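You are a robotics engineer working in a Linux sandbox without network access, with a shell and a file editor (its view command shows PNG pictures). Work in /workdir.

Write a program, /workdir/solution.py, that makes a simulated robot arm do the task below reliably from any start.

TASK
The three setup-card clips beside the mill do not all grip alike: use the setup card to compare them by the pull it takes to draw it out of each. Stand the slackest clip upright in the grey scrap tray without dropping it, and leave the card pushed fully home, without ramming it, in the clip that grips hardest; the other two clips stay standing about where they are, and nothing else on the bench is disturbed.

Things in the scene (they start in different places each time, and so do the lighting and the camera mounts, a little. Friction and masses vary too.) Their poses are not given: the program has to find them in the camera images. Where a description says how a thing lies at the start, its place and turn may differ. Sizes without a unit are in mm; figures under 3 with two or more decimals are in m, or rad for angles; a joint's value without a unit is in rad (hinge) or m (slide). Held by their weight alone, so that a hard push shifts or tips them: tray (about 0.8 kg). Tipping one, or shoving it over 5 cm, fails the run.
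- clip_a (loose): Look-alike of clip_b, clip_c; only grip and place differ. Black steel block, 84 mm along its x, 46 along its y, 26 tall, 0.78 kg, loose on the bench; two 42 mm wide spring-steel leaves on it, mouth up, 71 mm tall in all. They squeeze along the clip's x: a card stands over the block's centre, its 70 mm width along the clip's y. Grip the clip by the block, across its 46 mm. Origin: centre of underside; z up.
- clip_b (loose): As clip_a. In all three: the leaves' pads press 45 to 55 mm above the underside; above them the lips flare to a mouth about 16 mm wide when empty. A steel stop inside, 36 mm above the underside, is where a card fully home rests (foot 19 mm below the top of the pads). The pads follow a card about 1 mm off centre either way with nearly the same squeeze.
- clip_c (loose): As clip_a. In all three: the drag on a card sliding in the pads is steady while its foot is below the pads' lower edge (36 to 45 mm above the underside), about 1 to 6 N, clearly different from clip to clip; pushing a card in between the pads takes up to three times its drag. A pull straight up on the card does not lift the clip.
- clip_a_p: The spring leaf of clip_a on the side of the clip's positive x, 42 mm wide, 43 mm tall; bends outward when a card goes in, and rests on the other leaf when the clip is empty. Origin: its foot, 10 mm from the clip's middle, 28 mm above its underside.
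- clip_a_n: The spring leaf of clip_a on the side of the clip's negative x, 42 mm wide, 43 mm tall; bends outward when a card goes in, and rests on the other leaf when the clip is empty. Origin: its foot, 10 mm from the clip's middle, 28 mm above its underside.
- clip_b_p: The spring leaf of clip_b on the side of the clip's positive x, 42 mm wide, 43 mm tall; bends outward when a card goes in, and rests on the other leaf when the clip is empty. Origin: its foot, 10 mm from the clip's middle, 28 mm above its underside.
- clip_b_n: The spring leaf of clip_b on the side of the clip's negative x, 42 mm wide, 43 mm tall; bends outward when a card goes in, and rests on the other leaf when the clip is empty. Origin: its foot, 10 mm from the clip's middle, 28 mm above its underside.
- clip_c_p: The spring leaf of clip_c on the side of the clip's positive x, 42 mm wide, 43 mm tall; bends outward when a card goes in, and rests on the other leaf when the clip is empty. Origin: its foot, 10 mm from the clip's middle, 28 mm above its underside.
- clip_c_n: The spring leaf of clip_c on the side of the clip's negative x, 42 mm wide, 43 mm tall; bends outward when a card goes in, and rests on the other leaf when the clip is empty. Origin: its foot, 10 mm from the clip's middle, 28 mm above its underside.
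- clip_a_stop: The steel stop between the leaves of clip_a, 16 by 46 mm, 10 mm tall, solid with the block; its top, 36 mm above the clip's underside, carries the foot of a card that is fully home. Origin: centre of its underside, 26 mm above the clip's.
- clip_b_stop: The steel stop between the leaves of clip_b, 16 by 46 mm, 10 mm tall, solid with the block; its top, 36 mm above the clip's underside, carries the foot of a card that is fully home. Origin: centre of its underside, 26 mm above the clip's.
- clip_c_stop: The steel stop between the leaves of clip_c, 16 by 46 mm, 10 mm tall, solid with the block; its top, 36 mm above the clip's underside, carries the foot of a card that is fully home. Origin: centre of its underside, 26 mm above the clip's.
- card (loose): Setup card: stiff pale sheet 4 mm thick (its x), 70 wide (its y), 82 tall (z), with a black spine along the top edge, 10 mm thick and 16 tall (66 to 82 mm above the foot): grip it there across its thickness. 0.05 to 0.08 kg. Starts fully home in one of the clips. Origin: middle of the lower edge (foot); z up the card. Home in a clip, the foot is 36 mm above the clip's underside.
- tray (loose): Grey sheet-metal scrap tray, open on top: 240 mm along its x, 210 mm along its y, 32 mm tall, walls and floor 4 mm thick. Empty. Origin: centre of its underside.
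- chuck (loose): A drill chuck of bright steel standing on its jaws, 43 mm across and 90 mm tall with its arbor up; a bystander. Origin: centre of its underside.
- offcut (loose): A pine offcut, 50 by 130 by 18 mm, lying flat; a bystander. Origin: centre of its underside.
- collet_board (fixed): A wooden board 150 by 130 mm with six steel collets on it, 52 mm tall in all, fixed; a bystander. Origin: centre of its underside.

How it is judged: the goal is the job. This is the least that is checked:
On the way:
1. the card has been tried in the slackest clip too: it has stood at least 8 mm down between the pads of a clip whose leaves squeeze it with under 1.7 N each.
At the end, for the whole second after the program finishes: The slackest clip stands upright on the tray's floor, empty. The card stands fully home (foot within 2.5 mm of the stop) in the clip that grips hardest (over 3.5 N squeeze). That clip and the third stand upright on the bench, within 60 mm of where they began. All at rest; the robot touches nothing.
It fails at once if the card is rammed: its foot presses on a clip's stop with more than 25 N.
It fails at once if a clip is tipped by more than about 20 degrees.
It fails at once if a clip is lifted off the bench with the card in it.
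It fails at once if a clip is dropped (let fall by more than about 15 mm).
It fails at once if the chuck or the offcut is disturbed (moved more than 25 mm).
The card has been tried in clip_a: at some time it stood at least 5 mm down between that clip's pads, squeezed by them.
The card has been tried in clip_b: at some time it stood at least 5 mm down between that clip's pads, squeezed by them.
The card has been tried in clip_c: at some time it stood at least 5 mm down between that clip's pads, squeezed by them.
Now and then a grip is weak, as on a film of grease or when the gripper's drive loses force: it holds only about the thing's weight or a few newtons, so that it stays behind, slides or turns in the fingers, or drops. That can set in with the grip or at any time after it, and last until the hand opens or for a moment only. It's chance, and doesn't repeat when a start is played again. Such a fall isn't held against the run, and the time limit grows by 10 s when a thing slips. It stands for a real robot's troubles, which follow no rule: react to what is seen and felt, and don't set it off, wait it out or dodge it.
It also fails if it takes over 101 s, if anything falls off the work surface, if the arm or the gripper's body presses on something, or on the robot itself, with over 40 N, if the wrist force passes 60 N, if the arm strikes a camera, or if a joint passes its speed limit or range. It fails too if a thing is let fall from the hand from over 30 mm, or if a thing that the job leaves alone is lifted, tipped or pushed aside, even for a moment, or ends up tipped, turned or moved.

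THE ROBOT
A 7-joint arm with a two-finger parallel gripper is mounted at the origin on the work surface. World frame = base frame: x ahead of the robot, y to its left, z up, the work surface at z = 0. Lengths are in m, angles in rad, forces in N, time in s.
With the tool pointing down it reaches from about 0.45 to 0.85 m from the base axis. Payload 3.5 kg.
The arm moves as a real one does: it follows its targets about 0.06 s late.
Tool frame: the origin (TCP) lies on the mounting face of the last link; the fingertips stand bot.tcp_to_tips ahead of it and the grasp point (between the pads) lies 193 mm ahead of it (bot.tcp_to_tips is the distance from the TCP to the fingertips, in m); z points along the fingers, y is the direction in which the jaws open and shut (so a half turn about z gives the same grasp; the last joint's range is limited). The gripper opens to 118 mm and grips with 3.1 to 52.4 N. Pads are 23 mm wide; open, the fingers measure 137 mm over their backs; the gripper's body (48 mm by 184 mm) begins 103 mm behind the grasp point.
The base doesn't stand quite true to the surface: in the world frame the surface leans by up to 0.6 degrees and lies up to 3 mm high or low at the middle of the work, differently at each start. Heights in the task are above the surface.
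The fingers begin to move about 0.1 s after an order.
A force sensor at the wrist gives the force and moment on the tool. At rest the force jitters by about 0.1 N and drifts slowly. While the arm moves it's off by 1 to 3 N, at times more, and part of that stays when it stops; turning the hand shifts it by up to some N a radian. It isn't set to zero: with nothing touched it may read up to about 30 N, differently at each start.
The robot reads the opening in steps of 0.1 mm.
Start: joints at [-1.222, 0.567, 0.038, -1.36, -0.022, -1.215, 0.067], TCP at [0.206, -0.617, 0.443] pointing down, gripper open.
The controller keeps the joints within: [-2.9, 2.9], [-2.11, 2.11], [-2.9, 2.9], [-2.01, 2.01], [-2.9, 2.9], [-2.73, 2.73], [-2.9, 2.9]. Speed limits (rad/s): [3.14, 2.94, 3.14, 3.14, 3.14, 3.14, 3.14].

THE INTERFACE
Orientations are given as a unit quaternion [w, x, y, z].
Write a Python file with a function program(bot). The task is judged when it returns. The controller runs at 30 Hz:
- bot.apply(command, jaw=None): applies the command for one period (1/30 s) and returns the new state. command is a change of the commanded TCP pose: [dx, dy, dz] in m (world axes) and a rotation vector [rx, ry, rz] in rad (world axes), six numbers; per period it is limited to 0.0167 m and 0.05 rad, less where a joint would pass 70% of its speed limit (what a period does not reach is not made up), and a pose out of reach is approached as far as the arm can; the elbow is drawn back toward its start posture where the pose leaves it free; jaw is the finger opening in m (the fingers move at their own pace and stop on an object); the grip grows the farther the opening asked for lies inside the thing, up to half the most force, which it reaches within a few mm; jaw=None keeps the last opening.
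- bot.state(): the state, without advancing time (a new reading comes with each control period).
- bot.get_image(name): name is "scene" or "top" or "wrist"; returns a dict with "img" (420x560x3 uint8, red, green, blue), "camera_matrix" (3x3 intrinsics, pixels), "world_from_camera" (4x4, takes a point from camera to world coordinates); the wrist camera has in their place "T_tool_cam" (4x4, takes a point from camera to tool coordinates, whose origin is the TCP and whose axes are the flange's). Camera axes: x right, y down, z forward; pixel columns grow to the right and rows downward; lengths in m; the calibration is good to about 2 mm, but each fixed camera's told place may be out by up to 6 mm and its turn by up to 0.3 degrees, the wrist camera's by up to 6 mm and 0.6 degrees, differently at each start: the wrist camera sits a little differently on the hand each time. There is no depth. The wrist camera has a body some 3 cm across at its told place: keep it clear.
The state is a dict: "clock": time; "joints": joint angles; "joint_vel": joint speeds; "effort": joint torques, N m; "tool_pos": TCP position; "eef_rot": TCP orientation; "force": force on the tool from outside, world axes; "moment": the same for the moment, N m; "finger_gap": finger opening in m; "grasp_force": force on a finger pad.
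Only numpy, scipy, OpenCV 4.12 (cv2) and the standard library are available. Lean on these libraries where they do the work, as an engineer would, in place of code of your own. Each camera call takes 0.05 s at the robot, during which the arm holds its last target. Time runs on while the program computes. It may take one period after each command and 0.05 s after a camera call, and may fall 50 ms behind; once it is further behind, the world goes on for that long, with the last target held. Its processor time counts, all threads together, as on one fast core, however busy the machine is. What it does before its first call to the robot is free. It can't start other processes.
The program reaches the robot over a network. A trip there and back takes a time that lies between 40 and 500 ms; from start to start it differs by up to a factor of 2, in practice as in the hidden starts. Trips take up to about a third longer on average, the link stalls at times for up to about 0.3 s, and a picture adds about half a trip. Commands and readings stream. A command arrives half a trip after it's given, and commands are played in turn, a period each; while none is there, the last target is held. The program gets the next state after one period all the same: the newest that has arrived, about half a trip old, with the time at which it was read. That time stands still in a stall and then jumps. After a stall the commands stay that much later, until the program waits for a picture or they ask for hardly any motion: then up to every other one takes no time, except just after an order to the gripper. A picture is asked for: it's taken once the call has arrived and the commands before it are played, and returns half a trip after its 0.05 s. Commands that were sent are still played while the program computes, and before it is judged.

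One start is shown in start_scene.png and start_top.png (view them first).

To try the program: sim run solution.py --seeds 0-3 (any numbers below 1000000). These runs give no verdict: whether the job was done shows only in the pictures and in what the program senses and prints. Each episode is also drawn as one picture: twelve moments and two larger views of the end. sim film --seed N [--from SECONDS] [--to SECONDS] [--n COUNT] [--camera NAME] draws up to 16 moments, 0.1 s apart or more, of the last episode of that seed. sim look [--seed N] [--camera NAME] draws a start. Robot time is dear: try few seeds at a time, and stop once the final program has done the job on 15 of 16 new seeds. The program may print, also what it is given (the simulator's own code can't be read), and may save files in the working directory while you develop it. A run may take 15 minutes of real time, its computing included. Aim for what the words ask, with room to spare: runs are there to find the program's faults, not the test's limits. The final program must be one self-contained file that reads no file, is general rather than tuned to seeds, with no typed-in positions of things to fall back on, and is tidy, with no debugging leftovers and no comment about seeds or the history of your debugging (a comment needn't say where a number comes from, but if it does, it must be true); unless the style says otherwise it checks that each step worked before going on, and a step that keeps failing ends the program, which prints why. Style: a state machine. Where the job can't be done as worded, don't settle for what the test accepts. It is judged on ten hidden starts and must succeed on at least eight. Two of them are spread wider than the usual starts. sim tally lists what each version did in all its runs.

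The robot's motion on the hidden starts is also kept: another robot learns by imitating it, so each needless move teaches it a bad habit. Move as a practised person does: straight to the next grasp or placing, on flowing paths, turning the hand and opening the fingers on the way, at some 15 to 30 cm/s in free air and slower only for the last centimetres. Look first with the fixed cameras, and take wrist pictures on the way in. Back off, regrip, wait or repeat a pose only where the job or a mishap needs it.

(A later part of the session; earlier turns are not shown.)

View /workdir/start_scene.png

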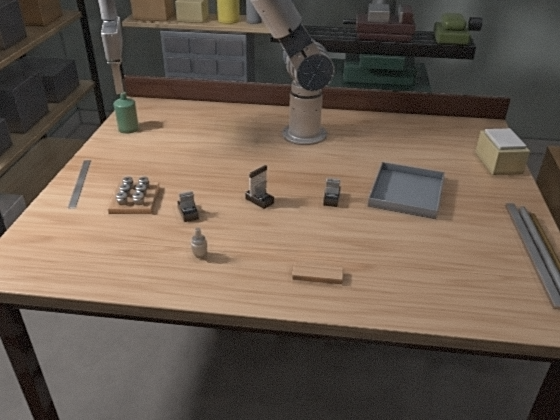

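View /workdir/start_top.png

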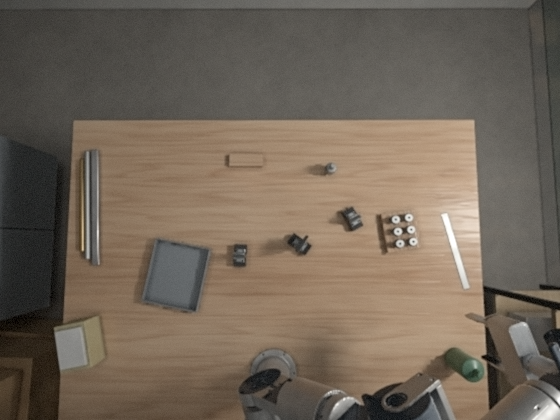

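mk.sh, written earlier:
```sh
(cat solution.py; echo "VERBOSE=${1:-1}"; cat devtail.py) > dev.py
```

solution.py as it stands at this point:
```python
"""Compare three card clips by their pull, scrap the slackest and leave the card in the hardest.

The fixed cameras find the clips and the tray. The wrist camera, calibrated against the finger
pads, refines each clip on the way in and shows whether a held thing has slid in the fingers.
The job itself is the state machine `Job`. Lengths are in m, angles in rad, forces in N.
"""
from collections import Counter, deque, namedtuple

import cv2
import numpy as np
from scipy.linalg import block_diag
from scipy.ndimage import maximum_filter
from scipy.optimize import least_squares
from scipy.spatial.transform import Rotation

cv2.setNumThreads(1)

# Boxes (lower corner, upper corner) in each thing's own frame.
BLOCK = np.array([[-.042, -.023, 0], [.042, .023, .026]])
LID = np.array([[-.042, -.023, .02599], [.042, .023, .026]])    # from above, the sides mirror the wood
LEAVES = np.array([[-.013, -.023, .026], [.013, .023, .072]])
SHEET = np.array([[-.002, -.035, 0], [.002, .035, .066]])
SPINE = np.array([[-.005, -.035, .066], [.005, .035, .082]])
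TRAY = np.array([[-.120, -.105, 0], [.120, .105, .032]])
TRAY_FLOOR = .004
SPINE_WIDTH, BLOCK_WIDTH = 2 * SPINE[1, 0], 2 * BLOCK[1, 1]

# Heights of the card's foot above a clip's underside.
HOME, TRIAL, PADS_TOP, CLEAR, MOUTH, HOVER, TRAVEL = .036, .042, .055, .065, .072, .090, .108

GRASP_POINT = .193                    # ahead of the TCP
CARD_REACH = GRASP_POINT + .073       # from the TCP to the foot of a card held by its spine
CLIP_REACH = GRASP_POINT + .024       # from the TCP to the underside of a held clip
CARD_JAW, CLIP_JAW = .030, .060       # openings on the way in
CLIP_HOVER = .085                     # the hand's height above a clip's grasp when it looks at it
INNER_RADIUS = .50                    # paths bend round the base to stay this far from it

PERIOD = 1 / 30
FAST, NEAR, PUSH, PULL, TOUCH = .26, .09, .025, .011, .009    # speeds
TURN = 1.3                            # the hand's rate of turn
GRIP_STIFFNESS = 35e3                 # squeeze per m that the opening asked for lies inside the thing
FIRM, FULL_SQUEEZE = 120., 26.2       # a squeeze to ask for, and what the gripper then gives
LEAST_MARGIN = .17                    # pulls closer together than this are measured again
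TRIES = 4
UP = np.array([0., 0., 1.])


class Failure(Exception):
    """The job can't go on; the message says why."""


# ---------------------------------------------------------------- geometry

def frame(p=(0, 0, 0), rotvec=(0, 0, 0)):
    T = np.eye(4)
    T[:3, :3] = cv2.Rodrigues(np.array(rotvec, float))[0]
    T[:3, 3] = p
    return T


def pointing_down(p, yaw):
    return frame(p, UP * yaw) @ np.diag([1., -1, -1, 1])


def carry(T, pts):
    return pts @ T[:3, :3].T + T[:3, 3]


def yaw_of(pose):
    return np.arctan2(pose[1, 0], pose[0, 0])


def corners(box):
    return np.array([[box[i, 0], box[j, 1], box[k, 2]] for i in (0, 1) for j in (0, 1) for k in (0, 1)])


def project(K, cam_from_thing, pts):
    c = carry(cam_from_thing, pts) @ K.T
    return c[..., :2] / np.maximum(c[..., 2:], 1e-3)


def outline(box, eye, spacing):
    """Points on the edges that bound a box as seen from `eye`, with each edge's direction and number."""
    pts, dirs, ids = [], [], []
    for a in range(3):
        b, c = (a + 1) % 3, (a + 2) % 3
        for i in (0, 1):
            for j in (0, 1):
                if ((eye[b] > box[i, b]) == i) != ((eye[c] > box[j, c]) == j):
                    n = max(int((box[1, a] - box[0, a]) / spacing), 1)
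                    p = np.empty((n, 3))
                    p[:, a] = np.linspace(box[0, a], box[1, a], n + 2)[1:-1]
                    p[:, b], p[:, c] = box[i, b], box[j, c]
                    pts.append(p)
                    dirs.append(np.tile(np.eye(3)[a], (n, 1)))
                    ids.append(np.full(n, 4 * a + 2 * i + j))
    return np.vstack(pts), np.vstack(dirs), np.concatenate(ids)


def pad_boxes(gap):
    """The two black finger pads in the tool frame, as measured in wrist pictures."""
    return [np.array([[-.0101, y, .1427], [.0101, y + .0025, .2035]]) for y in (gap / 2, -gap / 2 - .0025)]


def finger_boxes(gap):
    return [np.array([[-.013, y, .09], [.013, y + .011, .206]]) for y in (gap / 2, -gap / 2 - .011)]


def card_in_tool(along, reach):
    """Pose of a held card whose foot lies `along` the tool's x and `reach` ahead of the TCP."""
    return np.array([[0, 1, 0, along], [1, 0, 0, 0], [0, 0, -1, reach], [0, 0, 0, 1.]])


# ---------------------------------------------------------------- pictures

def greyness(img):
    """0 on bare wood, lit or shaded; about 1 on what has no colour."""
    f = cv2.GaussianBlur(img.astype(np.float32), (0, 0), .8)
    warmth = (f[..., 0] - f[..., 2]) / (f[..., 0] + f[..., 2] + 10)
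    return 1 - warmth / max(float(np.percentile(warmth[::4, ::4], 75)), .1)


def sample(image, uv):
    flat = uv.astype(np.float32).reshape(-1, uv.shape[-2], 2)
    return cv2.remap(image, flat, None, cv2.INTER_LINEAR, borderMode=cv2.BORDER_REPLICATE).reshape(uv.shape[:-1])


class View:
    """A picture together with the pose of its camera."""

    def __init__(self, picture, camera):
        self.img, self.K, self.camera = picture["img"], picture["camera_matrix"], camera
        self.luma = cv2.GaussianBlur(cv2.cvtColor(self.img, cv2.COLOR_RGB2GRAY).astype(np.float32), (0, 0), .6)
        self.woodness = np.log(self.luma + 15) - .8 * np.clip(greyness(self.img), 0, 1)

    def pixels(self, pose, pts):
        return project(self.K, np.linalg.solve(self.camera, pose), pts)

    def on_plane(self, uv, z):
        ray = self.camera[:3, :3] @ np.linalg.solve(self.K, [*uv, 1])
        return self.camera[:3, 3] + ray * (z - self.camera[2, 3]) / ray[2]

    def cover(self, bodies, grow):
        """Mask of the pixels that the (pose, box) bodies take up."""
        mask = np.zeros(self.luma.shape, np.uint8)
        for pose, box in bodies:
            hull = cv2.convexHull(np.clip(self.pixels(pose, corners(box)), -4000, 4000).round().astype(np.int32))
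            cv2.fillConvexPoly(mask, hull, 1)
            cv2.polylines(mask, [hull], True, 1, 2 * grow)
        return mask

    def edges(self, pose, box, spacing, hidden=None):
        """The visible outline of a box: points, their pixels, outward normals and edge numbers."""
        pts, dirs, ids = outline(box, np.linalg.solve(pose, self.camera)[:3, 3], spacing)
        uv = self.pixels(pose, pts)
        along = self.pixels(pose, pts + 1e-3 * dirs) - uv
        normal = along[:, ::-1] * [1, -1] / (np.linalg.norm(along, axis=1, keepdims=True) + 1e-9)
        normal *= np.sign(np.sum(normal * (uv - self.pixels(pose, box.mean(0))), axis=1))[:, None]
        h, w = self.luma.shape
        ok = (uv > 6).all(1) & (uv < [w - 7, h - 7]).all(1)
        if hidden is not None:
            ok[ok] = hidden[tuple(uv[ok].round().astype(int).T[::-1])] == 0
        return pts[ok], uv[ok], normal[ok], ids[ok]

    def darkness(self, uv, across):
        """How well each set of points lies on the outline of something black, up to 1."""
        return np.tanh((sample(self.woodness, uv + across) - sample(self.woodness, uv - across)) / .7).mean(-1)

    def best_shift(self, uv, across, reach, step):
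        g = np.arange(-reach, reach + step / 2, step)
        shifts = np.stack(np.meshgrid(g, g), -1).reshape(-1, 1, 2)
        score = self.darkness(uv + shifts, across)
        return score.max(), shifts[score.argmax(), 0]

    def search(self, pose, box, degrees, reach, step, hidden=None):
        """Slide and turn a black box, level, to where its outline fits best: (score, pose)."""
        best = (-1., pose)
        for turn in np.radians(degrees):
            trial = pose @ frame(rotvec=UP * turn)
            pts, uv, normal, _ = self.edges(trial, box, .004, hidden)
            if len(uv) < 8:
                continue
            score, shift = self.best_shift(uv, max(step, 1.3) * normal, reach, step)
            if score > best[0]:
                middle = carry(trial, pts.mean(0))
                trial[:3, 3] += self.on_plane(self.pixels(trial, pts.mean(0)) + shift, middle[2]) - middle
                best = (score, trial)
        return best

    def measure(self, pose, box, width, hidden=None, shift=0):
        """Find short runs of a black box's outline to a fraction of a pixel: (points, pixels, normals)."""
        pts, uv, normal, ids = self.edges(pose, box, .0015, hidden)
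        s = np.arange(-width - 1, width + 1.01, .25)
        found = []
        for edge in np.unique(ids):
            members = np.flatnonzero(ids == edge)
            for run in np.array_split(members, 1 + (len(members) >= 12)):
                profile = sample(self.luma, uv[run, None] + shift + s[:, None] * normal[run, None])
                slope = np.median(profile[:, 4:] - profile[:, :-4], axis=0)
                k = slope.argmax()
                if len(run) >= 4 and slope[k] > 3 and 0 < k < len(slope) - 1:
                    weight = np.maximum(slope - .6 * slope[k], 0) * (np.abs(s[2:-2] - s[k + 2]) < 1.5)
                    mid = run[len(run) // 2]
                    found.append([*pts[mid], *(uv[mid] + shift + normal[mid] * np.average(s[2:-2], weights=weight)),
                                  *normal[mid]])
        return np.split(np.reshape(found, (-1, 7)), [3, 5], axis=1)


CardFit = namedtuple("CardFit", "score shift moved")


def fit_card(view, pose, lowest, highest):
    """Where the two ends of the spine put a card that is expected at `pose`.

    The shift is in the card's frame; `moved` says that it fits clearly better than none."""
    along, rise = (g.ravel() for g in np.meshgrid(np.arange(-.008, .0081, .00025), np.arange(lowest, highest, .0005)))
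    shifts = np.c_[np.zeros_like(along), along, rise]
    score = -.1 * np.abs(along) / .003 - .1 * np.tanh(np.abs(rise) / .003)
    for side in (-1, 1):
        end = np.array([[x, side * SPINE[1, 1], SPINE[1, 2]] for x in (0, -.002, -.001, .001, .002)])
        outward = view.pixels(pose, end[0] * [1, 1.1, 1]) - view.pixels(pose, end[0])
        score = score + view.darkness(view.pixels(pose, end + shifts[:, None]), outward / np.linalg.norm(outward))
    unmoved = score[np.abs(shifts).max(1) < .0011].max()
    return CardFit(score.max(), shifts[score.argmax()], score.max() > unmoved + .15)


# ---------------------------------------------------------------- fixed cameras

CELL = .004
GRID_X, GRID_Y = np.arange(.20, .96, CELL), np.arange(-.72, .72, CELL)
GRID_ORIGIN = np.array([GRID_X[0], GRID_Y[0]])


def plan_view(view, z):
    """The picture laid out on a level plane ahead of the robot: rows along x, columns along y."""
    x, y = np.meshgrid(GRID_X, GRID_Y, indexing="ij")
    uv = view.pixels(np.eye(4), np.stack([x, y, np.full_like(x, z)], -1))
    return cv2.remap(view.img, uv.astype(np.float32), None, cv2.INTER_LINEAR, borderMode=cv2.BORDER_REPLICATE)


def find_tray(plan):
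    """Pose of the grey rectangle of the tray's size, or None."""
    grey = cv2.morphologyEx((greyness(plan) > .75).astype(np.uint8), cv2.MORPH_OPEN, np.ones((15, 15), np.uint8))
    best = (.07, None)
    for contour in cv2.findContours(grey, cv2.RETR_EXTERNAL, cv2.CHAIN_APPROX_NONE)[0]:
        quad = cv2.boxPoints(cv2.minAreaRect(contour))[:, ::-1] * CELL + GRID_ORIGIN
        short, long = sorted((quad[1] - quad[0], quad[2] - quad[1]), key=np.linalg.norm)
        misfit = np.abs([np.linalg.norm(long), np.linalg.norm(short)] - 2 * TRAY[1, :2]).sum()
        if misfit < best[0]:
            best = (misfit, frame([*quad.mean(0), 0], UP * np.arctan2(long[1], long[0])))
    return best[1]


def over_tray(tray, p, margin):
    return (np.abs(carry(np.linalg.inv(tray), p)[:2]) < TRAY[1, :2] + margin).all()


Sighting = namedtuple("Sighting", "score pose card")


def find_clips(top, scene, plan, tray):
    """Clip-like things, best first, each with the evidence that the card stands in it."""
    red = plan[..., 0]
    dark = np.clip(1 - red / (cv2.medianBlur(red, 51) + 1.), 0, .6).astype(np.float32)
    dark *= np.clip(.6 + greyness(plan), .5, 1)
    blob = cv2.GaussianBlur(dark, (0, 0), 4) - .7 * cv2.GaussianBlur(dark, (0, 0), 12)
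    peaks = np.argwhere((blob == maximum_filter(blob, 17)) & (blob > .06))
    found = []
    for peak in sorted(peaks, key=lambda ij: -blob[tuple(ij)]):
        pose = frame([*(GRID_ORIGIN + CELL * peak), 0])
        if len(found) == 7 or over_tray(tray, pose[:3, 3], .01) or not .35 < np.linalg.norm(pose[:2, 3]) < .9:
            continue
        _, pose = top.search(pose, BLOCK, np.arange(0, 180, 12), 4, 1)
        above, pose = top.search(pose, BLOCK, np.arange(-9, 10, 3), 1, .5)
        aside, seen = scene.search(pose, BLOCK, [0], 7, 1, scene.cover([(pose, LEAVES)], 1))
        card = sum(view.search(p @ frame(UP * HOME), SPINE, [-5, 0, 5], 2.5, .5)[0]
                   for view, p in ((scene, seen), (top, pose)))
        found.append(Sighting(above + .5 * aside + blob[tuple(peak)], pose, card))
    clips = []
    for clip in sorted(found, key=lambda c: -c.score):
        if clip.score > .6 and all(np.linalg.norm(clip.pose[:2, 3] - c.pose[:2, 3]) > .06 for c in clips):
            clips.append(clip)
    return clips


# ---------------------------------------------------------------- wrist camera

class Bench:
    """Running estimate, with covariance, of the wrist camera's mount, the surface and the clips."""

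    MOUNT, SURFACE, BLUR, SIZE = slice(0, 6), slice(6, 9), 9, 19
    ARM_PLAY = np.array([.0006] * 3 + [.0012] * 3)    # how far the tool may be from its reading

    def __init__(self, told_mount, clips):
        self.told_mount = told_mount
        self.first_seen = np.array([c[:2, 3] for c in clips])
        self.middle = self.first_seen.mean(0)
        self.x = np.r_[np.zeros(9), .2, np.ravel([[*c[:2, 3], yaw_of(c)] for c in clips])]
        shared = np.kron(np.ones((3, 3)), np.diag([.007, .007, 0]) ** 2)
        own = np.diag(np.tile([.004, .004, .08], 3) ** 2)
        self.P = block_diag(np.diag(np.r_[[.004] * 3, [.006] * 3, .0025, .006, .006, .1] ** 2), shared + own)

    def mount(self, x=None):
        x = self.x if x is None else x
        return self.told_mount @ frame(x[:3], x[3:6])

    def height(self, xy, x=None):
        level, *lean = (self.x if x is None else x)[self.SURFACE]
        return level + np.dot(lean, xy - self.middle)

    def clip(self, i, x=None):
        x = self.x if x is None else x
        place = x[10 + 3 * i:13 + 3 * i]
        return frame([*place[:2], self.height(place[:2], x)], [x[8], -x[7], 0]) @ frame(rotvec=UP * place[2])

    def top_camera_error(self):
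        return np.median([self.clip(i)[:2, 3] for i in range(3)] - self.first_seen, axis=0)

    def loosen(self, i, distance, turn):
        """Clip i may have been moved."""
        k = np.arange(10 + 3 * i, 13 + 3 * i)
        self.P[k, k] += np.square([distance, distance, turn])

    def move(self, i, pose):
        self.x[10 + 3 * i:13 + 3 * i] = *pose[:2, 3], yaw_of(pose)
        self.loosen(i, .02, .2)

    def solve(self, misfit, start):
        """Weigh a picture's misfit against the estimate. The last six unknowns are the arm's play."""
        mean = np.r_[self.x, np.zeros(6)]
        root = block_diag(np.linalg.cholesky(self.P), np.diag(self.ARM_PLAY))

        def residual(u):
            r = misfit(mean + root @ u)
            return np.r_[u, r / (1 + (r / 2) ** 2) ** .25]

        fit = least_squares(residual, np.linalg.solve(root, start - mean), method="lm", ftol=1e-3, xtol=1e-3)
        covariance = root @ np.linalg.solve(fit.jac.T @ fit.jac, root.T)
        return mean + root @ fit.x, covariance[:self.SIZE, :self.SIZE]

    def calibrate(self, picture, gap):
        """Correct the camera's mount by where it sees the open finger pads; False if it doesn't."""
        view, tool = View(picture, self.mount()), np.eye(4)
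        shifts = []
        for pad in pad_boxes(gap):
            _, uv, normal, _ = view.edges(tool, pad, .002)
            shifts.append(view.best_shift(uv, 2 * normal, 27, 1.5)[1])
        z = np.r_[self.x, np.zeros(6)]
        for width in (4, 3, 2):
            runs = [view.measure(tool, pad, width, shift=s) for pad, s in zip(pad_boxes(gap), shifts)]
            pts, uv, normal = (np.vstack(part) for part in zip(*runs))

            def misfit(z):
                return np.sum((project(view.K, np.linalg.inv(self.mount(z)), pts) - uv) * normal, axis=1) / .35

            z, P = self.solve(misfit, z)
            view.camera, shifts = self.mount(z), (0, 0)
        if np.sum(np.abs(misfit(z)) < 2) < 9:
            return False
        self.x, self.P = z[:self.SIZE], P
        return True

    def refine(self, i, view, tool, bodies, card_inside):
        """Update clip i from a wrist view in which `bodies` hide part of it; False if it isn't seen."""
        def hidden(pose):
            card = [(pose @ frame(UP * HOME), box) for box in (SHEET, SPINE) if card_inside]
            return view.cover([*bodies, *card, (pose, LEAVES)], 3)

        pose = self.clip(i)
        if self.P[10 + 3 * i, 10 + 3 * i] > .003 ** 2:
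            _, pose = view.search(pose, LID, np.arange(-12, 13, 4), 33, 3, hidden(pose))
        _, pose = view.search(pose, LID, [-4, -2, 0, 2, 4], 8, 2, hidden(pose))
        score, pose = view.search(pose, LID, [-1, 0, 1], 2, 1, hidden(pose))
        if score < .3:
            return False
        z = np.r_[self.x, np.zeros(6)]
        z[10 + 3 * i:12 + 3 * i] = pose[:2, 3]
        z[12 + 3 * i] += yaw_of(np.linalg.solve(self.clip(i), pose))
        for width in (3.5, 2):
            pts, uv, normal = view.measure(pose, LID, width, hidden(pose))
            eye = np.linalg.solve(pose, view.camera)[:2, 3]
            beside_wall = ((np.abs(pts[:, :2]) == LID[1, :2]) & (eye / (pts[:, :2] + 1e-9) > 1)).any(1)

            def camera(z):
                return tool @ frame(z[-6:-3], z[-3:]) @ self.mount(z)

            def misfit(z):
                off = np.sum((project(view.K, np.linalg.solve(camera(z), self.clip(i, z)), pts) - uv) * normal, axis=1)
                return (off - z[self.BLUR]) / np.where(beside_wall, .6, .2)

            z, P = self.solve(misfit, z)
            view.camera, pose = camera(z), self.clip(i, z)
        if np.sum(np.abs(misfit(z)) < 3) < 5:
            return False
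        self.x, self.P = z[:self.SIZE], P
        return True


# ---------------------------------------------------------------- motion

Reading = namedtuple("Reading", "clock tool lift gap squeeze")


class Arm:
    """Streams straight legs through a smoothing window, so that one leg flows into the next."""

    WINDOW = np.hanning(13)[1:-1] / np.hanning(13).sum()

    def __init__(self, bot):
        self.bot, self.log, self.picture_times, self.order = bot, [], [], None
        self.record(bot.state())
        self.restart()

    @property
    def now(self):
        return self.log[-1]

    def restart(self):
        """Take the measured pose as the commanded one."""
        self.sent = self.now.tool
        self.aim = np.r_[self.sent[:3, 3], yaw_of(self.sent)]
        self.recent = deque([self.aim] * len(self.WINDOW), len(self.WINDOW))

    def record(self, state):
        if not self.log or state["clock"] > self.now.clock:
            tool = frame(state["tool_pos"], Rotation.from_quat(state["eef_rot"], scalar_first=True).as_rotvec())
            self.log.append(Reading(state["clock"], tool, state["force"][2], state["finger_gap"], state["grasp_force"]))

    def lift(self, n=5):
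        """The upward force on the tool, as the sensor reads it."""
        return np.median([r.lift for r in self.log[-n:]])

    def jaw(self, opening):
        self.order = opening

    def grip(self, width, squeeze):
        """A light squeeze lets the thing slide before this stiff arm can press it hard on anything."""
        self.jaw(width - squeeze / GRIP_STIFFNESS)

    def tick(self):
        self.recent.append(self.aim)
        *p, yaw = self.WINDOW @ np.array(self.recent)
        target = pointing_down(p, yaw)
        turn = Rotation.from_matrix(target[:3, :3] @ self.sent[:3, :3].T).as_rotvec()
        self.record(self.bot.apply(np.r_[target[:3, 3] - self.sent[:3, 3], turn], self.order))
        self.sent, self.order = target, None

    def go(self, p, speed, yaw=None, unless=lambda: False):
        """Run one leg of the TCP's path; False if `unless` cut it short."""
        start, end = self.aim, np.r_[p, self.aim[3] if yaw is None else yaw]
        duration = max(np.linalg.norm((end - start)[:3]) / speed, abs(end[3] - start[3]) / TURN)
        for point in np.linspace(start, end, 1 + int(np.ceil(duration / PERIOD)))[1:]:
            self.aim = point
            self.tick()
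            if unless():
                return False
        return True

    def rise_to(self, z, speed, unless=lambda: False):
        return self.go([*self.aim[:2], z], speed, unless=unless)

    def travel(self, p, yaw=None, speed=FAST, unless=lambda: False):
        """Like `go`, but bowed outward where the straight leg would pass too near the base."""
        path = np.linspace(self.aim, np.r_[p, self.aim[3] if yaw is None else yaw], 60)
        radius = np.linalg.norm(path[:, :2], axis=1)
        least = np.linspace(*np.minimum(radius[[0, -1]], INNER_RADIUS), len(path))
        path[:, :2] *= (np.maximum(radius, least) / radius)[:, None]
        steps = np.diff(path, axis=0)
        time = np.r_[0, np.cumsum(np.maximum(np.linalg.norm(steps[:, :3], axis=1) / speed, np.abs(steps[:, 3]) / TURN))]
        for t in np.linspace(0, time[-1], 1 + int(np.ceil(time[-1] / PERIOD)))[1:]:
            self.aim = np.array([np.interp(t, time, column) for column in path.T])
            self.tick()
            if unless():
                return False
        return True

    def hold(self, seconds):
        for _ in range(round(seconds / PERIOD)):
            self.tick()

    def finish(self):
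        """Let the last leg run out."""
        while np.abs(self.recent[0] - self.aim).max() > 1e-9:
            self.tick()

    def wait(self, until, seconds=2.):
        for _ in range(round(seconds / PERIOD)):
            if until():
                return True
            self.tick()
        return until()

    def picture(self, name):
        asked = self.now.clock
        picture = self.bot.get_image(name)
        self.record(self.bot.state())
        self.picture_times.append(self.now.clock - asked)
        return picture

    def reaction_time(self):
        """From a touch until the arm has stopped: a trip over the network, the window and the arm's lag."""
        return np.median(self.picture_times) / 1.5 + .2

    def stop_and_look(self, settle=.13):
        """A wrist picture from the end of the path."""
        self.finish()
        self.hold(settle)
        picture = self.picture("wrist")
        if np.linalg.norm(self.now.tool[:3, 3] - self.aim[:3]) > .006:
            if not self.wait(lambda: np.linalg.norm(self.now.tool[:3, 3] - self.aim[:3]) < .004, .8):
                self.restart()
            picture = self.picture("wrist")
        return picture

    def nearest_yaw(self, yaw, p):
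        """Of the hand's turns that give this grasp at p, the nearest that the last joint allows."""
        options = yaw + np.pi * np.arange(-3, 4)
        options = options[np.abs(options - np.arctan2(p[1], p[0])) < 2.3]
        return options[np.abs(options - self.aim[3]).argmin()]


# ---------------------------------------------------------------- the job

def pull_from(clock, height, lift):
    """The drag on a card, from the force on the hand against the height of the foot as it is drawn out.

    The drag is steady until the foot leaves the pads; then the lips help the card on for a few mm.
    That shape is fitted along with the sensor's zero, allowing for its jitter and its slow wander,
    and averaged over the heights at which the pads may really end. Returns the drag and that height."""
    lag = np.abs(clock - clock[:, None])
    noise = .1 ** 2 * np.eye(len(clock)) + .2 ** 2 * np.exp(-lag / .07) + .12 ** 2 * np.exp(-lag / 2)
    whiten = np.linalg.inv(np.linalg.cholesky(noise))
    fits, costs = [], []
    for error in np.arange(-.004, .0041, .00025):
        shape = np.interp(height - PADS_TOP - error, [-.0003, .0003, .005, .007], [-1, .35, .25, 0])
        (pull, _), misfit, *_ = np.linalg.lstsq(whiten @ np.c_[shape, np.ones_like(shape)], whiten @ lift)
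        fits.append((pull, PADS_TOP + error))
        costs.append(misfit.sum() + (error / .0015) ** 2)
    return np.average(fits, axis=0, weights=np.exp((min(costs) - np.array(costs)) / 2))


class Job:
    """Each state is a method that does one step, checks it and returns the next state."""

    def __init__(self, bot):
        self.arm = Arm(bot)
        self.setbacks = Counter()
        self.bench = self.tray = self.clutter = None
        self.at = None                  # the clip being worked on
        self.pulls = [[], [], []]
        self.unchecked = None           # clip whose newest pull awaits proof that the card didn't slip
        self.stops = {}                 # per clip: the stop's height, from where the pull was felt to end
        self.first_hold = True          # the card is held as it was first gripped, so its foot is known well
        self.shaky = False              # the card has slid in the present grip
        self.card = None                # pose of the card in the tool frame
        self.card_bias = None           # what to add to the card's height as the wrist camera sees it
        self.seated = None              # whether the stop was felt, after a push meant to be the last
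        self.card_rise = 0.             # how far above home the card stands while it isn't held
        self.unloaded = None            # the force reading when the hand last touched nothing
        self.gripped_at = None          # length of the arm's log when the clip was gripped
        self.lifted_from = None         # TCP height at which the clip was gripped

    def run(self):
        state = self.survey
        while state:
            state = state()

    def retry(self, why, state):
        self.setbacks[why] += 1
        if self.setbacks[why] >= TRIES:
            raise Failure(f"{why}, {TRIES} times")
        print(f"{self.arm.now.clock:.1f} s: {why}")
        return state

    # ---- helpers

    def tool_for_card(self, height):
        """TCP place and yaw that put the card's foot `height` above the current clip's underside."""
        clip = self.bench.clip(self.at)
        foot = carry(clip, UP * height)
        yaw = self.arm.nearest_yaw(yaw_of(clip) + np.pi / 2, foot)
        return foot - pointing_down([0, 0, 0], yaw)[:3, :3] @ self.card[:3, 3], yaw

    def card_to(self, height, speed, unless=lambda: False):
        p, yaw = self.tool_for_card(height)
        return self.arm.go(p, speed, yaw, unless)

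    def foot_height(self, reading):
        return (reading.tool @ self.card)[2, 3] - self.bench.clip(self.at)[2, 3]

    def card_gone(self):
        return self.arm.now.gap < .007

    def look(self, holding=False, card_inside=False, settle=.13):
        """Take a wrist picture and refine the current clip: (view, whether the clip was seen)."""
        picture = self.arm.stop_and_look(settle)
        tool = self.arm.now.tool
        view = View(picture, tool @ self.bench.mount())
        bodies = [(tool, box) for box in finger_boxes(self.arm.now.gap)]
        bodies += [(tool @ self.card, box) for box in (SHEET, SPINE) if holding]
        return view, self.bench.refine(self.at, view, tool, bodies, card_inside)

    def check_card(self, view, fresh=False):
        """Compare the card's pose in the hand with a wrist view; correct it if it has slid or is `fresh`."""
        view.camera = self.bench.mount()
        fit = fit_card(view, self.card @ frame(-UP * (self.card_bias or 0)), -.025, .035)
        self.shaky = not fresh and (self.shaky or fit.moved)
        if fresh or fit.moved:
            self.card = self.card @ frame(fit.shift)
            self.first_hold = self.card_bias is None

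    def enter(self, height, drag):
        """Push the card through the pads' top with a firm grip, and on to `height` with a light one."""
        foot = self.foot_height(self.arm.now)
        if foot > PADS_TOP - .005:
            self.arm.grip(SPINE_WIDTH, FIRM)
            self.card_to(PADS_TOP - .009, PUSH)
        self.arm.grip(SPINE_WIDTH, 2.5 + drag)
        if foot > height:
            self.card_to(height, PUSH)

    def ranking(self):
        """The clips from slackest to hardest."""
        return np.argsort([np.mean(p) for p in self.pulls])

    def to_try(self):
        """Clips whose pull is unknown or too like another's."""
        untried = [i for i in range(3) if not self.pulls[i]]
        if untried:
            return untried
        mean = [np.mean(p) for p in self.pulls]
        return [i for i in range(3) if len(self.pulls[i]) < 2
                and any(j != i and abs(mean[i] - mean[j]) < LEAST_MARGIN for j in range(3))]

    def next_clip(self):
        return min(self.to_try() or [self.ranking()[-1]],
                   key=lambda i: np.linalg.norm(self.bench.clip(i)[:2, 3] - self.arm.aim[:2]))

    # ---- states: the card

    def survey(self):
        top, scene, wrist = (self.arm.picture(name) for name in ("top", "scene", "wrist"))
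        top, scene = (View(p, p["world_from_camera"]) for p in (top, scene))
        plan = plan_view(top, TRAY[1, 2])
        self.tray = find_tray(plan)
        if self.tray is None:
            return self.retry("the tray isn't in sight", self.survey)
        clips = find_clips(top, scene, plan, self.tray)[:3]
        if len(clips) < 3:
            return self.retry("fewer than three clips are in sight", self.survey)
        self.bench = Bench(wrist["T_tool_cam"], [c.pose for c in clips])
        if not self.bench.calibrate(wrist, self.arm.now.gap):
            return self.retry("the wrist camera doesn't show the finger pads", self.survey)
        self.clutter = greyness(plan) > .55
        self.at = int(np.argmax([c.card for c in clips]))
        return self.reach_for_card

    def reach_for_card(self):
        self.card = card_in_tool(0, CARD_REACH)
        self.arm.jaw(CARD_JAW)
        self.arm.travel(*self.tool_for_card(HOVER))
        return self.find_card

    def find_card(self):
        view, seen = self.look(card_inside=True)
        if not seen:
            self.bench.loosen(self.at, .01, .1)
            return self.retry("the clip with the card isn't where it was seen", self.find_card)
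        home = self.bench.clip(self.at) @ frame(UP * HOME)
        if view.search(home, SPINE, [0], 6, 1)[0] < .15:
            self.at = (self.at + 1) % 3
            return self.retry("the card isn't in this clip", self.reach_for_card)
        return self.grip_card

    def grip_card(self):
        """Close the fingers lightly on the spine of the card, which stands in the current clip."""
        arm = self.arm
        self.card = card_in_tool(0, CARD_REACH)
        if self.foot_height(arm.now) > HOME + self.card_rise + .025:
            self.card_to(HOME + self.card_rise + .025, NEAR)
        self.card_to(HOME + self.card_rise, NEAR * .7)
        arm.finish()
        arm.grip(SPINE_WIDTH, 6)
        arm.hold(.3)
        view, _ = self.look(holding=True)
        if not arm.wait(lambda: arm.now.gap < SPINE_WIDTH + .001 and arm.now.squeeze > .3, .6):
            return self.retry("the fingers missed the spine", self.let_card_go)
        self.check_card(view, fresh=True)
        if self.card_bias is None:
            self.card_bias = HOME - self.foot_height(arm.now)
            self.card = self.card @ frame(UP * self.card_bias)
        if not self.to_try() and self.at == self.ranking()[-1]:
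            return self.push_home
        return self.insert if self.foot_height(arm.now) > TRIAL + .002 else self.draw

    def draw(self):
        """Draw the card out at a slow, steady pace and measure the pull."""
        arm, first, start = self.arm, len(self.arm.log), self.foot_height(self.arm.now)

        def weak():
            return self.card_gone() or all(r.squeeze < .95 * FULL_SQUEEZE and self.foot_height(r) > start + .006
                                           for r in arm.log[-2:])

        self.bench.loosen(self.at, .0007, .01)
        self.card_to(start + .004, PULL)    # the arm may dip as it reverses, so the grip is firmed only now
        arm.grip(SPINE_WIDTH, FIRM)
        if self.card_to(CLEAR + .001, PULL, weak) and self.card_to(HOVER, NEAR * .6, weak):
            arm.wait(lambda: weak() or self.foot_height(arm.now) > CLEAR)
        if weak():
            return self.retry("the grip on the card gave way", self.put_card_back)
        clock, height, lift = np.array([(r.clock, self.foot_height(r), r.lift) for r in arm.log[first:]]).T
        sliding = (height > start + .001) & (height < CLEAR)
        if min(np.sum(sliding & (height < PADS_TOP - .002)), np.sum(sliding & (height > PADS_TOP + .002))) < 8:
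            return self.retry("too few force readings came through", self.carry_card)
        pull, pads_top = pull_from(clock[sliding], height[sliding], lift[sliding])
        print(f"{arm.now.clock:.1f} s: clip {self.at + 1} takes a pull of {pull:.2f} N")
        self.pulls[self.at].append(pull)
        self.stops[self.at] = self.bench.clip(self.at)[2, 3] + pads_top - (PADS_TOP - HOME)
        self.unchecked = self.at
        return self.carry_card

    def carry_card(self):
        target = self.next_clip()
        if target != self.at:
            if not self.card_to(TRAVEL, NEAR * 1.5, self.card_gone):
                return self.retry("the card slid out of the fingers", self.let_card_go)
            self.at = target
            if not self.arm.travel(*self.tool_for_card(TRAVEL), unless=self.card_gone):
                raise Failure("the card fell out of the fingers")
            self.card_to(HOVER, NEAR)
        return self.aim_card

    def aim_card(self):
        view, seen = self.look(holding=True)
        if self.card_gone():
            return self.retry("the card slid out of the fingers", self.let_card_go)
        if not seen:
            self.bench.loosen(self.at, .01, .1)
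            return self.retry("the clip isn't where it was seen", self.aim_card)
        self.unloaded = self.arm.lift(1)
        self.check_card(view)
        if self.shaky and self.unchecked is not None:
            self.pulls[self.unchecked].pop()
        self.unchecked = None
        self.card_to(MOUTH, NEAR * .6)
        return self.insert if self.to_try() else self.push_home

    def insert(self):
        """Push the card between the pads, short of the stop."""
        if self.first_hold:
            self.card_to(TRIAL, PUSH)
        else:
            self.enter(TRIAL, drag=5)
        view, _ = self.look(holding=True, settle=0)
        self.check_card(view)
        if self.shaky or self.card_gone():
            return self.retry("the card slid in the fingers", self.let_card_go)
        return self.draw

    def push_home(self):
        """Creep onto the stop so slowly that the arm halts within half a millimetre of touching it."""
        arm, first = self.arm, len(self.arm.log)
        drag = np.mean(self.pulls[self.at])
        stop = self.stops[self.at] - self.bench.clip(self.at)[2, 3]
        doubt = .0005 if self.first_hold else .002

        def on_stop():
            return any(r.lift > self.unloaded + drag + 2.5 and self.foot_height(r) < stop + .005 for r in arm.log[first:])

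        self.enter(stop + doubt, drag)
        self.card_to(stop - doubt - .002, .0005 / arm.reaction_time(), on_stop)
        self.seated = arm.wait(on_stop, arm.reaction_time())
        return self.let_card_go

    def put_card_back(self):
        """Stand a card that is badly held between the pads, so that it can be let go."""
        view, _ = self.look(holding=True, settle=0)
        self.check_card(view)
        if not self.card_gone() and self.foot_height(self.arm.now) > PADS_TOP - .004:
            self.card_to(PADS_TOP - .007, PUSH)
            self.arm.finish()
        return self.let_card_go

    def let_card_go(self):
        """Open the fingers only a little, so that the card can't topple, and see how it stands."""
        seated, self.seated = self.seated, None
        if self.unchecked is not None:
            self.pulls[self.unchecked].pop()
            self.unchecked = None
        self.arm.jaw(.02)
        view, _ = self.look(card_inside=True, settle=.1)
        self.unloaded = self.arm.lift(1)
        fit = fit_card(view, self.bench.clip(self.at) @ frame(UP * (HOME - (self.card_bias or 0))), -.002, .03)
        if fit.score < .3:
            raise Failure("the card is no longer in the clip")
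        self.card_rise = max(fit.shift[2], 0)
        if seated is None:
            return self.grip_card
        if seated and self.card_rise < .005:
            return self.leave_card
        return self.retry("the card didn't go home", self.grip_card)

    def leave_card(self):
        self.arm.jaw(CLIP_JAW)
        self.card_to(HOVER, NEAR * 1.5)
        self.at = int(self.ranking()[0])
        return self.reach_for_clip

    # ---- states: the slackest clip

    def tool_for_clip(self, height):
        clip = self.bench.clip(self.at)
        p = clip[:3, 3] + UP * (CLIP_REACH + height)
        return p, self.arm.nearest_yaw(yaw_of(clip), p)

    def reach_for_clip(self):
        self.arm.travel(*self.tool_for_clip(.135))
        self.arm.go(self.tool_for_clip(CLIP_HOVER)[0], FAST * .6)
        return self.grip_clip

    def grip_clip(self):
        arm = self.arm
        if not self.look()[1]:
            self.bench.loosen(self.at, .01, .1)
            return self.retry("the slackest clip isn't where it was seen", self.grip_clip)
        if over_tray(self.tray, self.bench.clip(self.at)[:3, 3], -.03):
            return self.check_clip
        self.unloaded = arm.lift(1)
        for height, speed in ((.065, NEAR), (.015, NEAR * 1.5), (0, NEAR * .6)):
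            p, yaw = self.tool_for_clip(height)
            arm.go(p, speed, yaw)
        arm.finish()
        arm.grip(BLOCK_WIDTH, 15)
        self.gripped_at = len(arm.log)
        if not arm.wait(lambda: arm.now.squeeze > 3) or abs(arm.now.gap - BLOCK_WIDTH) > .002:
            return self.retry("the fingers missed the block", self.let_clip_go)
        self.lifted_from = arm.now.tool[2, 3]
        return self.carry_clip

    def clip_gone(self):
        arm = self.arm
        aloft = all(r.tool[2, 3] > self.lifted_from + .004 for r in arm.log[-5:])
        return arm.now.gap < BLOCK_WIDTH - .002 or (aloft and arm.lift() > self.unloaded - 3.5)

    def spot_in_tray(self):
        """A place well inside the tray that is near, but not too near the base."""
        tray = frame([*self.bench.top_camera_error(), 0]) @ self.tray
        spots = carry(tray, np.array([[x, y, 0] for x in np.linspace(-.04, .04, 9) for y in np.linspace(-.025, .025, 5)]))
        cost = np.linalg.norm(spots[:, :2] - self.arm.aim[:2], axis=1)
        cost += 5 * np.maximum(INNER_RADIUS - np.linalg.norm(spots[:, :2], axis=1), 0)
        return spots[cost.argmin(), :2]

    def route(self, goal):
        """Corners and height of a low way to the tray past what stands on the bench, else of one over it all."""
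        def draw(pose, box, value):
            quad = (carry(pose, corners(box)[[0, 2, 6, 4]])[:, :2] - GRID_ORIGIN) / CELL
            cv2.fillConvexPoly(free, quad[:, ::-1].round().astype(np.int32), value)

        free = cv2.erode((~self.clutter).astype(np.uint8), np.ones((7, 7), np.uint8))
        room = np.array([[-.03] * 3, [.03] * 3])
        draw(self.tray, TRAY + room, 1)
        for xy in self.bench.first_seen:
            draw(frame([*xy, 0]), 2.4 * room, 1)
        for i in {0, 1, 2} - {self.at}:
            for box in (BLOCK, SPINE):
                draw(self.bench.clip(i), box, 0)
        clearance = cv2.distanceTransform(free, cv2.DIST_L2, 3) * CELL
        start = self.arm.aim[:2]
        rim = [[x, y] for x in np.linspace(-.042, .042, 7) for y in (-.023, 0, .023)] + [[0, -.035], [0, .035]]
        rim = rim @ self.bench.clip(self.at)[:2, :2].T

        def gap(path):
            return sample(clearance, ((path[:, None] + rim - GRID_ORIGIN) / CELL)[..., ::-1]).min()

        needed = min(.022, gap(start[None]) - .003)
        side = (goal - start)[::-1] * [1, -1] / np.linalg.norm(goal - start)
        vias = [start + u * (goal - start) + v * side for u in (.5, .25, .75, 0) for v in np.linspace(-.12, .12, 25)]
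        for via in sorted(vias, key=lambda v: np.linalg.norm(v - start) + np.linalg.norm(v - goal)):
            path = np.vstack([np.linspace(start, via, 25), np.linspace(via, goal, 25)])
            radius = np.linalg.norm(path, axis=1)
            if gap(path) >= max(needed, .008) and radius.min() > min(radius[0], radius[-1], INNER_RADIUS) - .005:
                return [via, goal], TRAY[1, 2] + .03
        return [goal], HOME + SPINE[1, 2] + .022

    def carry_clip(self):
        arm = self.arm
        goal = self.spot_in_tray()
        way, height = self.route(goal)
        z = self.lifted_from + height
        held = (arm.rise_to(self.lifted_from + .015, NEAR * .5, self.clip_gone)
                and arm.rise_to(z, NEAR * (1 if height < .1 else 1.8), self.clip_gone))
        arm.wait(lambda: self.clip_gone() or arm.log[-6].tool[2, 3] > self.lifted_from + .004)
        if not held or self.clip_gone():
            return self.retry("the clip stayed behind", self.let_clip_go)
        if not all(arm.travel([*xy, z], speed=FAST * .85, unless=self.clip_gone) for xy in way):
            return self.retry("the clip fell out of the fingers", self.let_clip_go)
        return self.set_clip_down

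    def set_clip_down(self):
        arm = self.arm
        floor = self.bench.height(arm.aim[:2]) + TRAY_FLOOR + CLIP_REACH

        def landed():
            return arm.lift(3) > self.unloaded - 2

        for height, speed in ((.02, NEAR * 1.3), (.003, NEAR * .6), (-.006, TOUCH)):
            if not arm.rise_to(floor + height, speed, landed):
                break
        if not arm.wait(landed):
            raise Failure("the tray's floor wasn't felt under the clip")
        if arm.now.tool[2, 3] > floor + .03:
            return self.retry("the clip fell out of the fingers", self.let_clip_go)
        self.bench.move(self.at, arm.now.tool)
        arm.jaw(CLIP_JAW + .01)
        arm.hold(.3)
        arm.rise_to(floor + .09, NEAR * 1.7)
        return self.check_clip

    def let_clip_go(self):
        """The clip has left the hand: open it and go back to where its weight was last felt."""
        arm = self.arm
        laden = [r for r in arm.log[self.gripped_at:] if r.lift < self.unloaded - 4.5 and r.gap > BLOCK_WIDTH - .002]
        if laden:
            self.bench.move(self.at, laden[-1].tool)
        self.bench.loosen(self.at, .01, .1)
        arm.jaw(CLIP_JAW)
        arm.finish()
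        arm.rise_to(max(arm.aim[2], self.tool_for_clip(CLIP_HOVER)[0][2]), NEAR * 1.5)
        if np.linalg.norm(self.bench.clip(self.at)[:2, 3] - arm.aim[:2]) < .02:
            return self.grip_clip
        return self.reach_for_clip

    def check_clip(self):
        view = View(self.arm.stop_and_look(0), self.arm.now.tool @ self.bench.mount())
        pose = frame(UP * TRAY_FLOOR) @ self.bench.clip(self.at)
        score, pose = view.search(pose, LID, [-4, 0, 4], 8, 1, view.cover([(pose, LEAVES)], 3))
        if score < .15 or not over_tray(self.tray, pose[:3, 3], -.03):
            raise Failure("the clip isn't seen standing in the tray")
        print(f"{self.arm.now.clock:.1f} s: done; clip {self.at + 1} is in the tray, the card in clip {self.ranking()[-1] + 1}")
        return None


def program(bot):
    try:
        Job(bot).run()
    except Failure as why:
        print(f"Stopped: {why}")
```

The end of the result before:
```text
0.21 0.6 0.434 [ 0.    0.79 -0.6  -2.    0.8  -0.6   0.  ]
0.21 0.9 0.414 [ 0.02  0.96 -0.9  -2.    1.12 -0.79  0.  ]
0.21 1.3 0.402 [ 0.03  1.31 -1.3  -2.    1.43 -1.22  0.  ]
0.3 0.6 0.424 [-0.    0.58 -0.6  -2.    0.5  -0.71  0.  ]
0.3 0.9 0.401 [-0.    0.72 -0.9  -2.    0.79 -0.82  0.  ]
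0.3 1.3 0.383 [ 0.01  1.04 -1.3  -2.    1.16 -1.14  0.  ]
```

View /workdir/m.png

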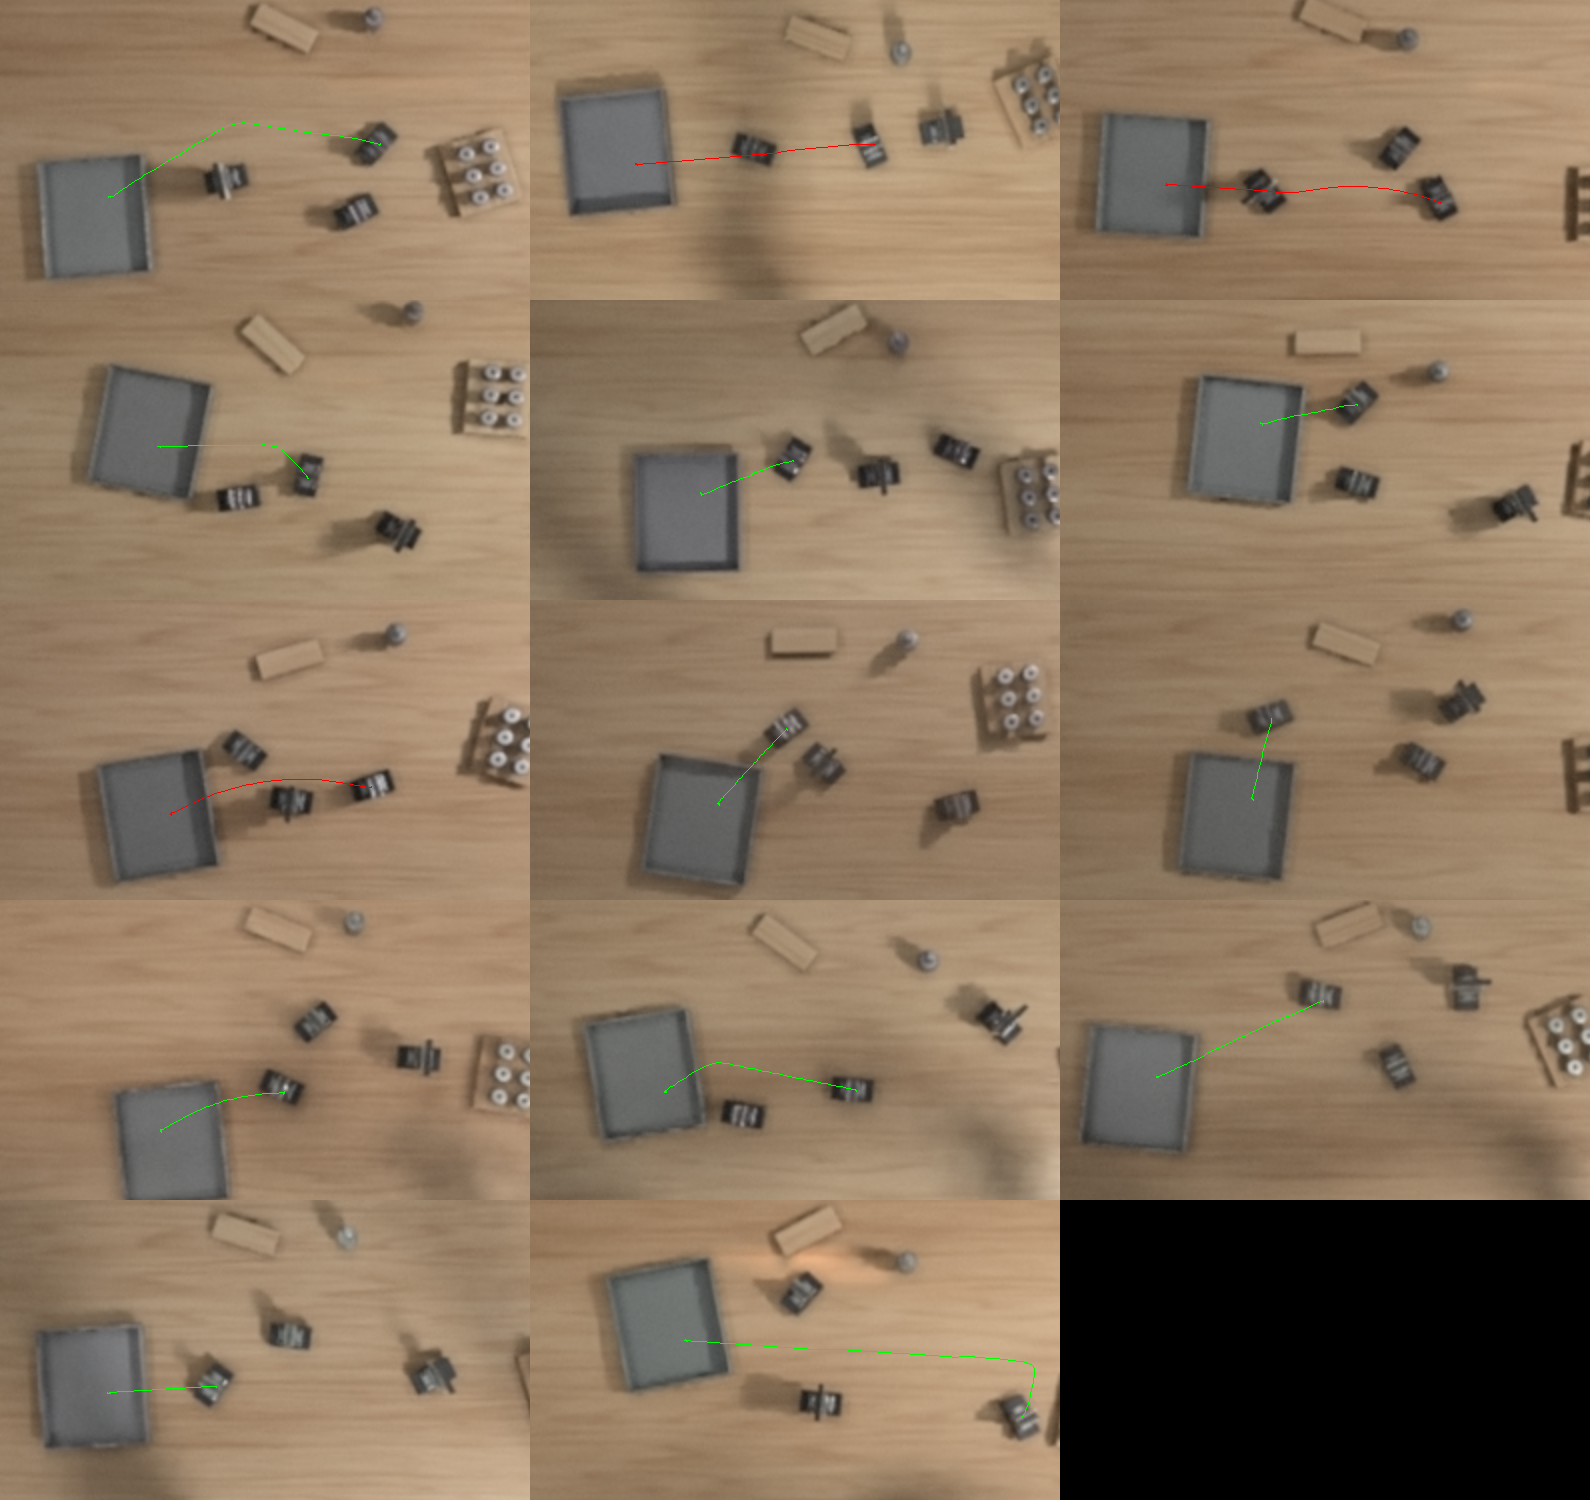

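```bash
cd /workdir; python3 - <<'E'
s=open('solution.py').read()
def cut(a,b,new=''):
    global s
    i=s.index(a); j=s.index(b,i); s=s[:i]+new+s[j:]
def rep(a,b):
    global s
    assert a in s,a
    s=s.replace(a,b)
rep("def pad_boxes(gap):",'''def round_base(path):
    """The level path bowed outward wherever it would pass too near the robot's base."""
    radius = np.linalg.norm(path, axis=1)
    least = np.linspace(*np.minimum(radius[[0, -1]], INNER_RADIUS), len(path))
    return path * (np.maximum(radius, least) / radius)[:, None]


def pad_boxes(gap):''')
cut("    def go(self","    def hold(",'''    def follow(self, path, speed, unless=never):
        """Run along points (x, y, z, yaw) of the TCP; False if `unless` cut it short."""
        steps = np.diff(path, axis=0)
        time = np.r_[0, np.cumsum(np.maximum(np.linalg.norm(steps[:, :3], axis=1) / speed, np.abs(steps[:, 3]) / TURN))]
        for t in np.linspace(0, time[-1], 1 + int(np.ceil(time[-1] / PERIOD)))[1:]:
            self.aim = np.array([np.interp(t, time, column) for column in path.T])
            self.tick()
            if unless():
                return False
        return True

    def go(self, p, yaw, speed=FAST, unless=never):
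        path = np.linspace(self.aim, [*p, yaw], 40)
        path[:, :2] = round_base(path[:, :2])
        return self.follow(path, speed, unless)

    def go_to_height(self, z, speed, unless=never):
        return self.go([*self.aim[:2], z], self.aim[3], speed, unless)

''')
rep("class Arm:","def never():\n    return False\n\n\nclass Arm:")
s=s.replace("rise_to(","go_to_height(").replace("arm.travel(*","arm.go(*")
rep("""unless=lambda: False):
        p, yaw = self.tool_for_card(height)
        return self.arm.go(p, speed, yaw, unless)""","""unless=never):
        return self.arm.go(*self.tool_for_card(height), speed, unless)""")
rep("self.arm.go(*self.tool_for_card(HOVER))","self.card_to(HOVER, FAST)")
rep("self.arm.go(*self.tool_for_card(TRAVEL), unless=self.card_gone)","self.card_to(TRAVEL, FAST, self.card_gone)")
rep("self.arm.go(self.tool_for_clip(CLIP_HOVER)[0], FAST * .6)","self.arm.go(*self.tool_for_clip(CLIP_HOVER), FAST * .6)")
rep("""            p, yaw = self.tool_for_clip(height)
            arm.go(p, speed, yaw)
""","            arm.go(*self.tool_for_clip(height), speed)\n")
rep("Corners and height of a low way to the tray past what stands on the bench, else of one over it all.","A curve to the tray and a height for it: low past what stands on the bench, else over it all.")
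cut("        needed = min(.022","    def carry_clip",'''        needed = np.clip(gap(start[None]) - .003, .008, .022)
        side = (goal - start)[::-1] * [1, -1]
        t = np.linspace(0, 1, 40)[:, None]
        curves = [round_base(start + t * (goal - start) + bow * 4 * t * (1 - t) * (1 + skew * (2 * t - 1)) * side)
                  for bow in np.linspace(-.3, .3, 25) for skew in (0, -.6, .6)]
        for curve in sorted(curves, key=lambda c: np.linalg.norm(np.diff(c, axis=0), axis=1).sum()):
            if gap(curve) >= needed:
                return curve, TRAY[1, 2] + .03
        return round_base(start + t * (goal - start)), HOME + SPINE[1, 2] + .022

''')
rep("""        goal = self.spot_in_tray()
        way, height = self.route(goal)
""","        curve, height = self.route(self.spot_in_tray())\n")
rep("if not all(arm.travel([*xy, z], speed=FAST * .85, unless=self.clip_gone) for xy in way):","if not arm.follow(np.c_[curve, np.tile(arm.aim[2:], (len(curve), 1))], FAST * .85, self.clip_gone):")
open('solution.py','w').write(s)
E
cat > fault.py <<'E'
_apply=Spy.apply; _state=Spy.state
def spoof(s,st): return dict(st,grasp_force=26.2) if getattr(s,'left',0)>0 and st['finger_gap']>.007 else st
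def apply(s,c,jaw=None):
    if not hasattr(s,'faults'): s.faults=list(FAULTS); s.active=False; s.n=0; s.last=None; s.left=0
    s.n=s.n+1 if s.tag==s.last else 0; s.last=s.tag
    if s.active and jaw is not None:
        if jaw>s.opening+.004: s.active=False; s.left=0
        else: jaw=None
    if not s.active and s.faults and s.tag==s.faults[0][0] and s.n==s.faults[0][1]:
        f=s.faults.pop(0); print('   INJECT',f); s.active=True; jaw=s.opening=f[2]; s.left=f[3]
    return spoof(s,_apply(s,c,jaw))
Spy.apply=apply; Spy.state=lambda s:spoof(s,_state(s))
E
sh mk.sh 1; (cat dev.py fault.py; echo "FAULTS=[('draw',14,.0104,1),('insert',3,.01001,1),('push_home',3,.01001,1),('carry_clip',40,.048,0)]") > devf.py; sim run devf.py --seeds 15
```

```text
seed 15: ran (16.59 s, 0.19 s of it while the program computed)
  peaks (forces smoothed over 0.04 s; joint_speed as a share of its limit): {'wrist_N': 3.37, 'joint_speed': 0.36}
  printed:
      0.5 survey at=0 [ 514.52 -124.11    0.  ] None
      3.0 reach_for_card at=0 [ 514.52 -124.11    0.  ] [  0.   0. 266.]
      3.6 find_card at=0 [ 516.04 -127.46   -3.61] [  0.   0. 266.]
          fit_card (1.01, array([ 0.  , -3.75, -1.5 ]), True)
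      5.3 grip_card at=0 [ 515.48 -127.37   -3.9 ] [ -3.75   0.   266.65]
       INJECT ('draw', 14, 0.0104, 1)
    8.8 s: clip 1 takes a pull of 0.08 N
      8.8 draw at=0 [ 515.48 -127.37   -3.9 ] [ -3.75   0.   266.65]
      9.7 carry_card at=2 [ 485.86 -287.78   -4.05] [ -3.75   0.   266.65]
          fit_card (0.2, array([  0. ,   7.5, -19. ]), True)
      10.8 aim_card at=2 [ 482.12 -287.1    -6.64] [  3.75   0.   285.65]
          fit_card (0.3, array([  0. ,  -0.5, -23. ]), True)
    12.6 s: the card slid in the fingers
      12.6 insert at=2 [ 482.12 -287.92   -6.34] [  3.25   0.   308.65]
          fit_card (0.45, array([ 0.  , -0.25,  0.  ]), False)
      12.9 let_card_go at=2 [ 482.14 -288.1    -6.24] [  3.25   0.   308.65]
    14.9 s: the fingers missed the spine
      14.9 grip_card at=2 [ 482.11 -288.22   -6.36] [  0.   0. 266.]
          fit_card (0.25, array([ 0., -3., -1.]), True)
    Stopped: the card is no longer in the clip
    x [  3.27  -0.75   3.9    4.67   6.24  -3.52  -4.08   3.57  11.17 261.48]
    saved 17
seed 15 drawn, picture: /workdir/pics/film_21_15.png
1 run
```

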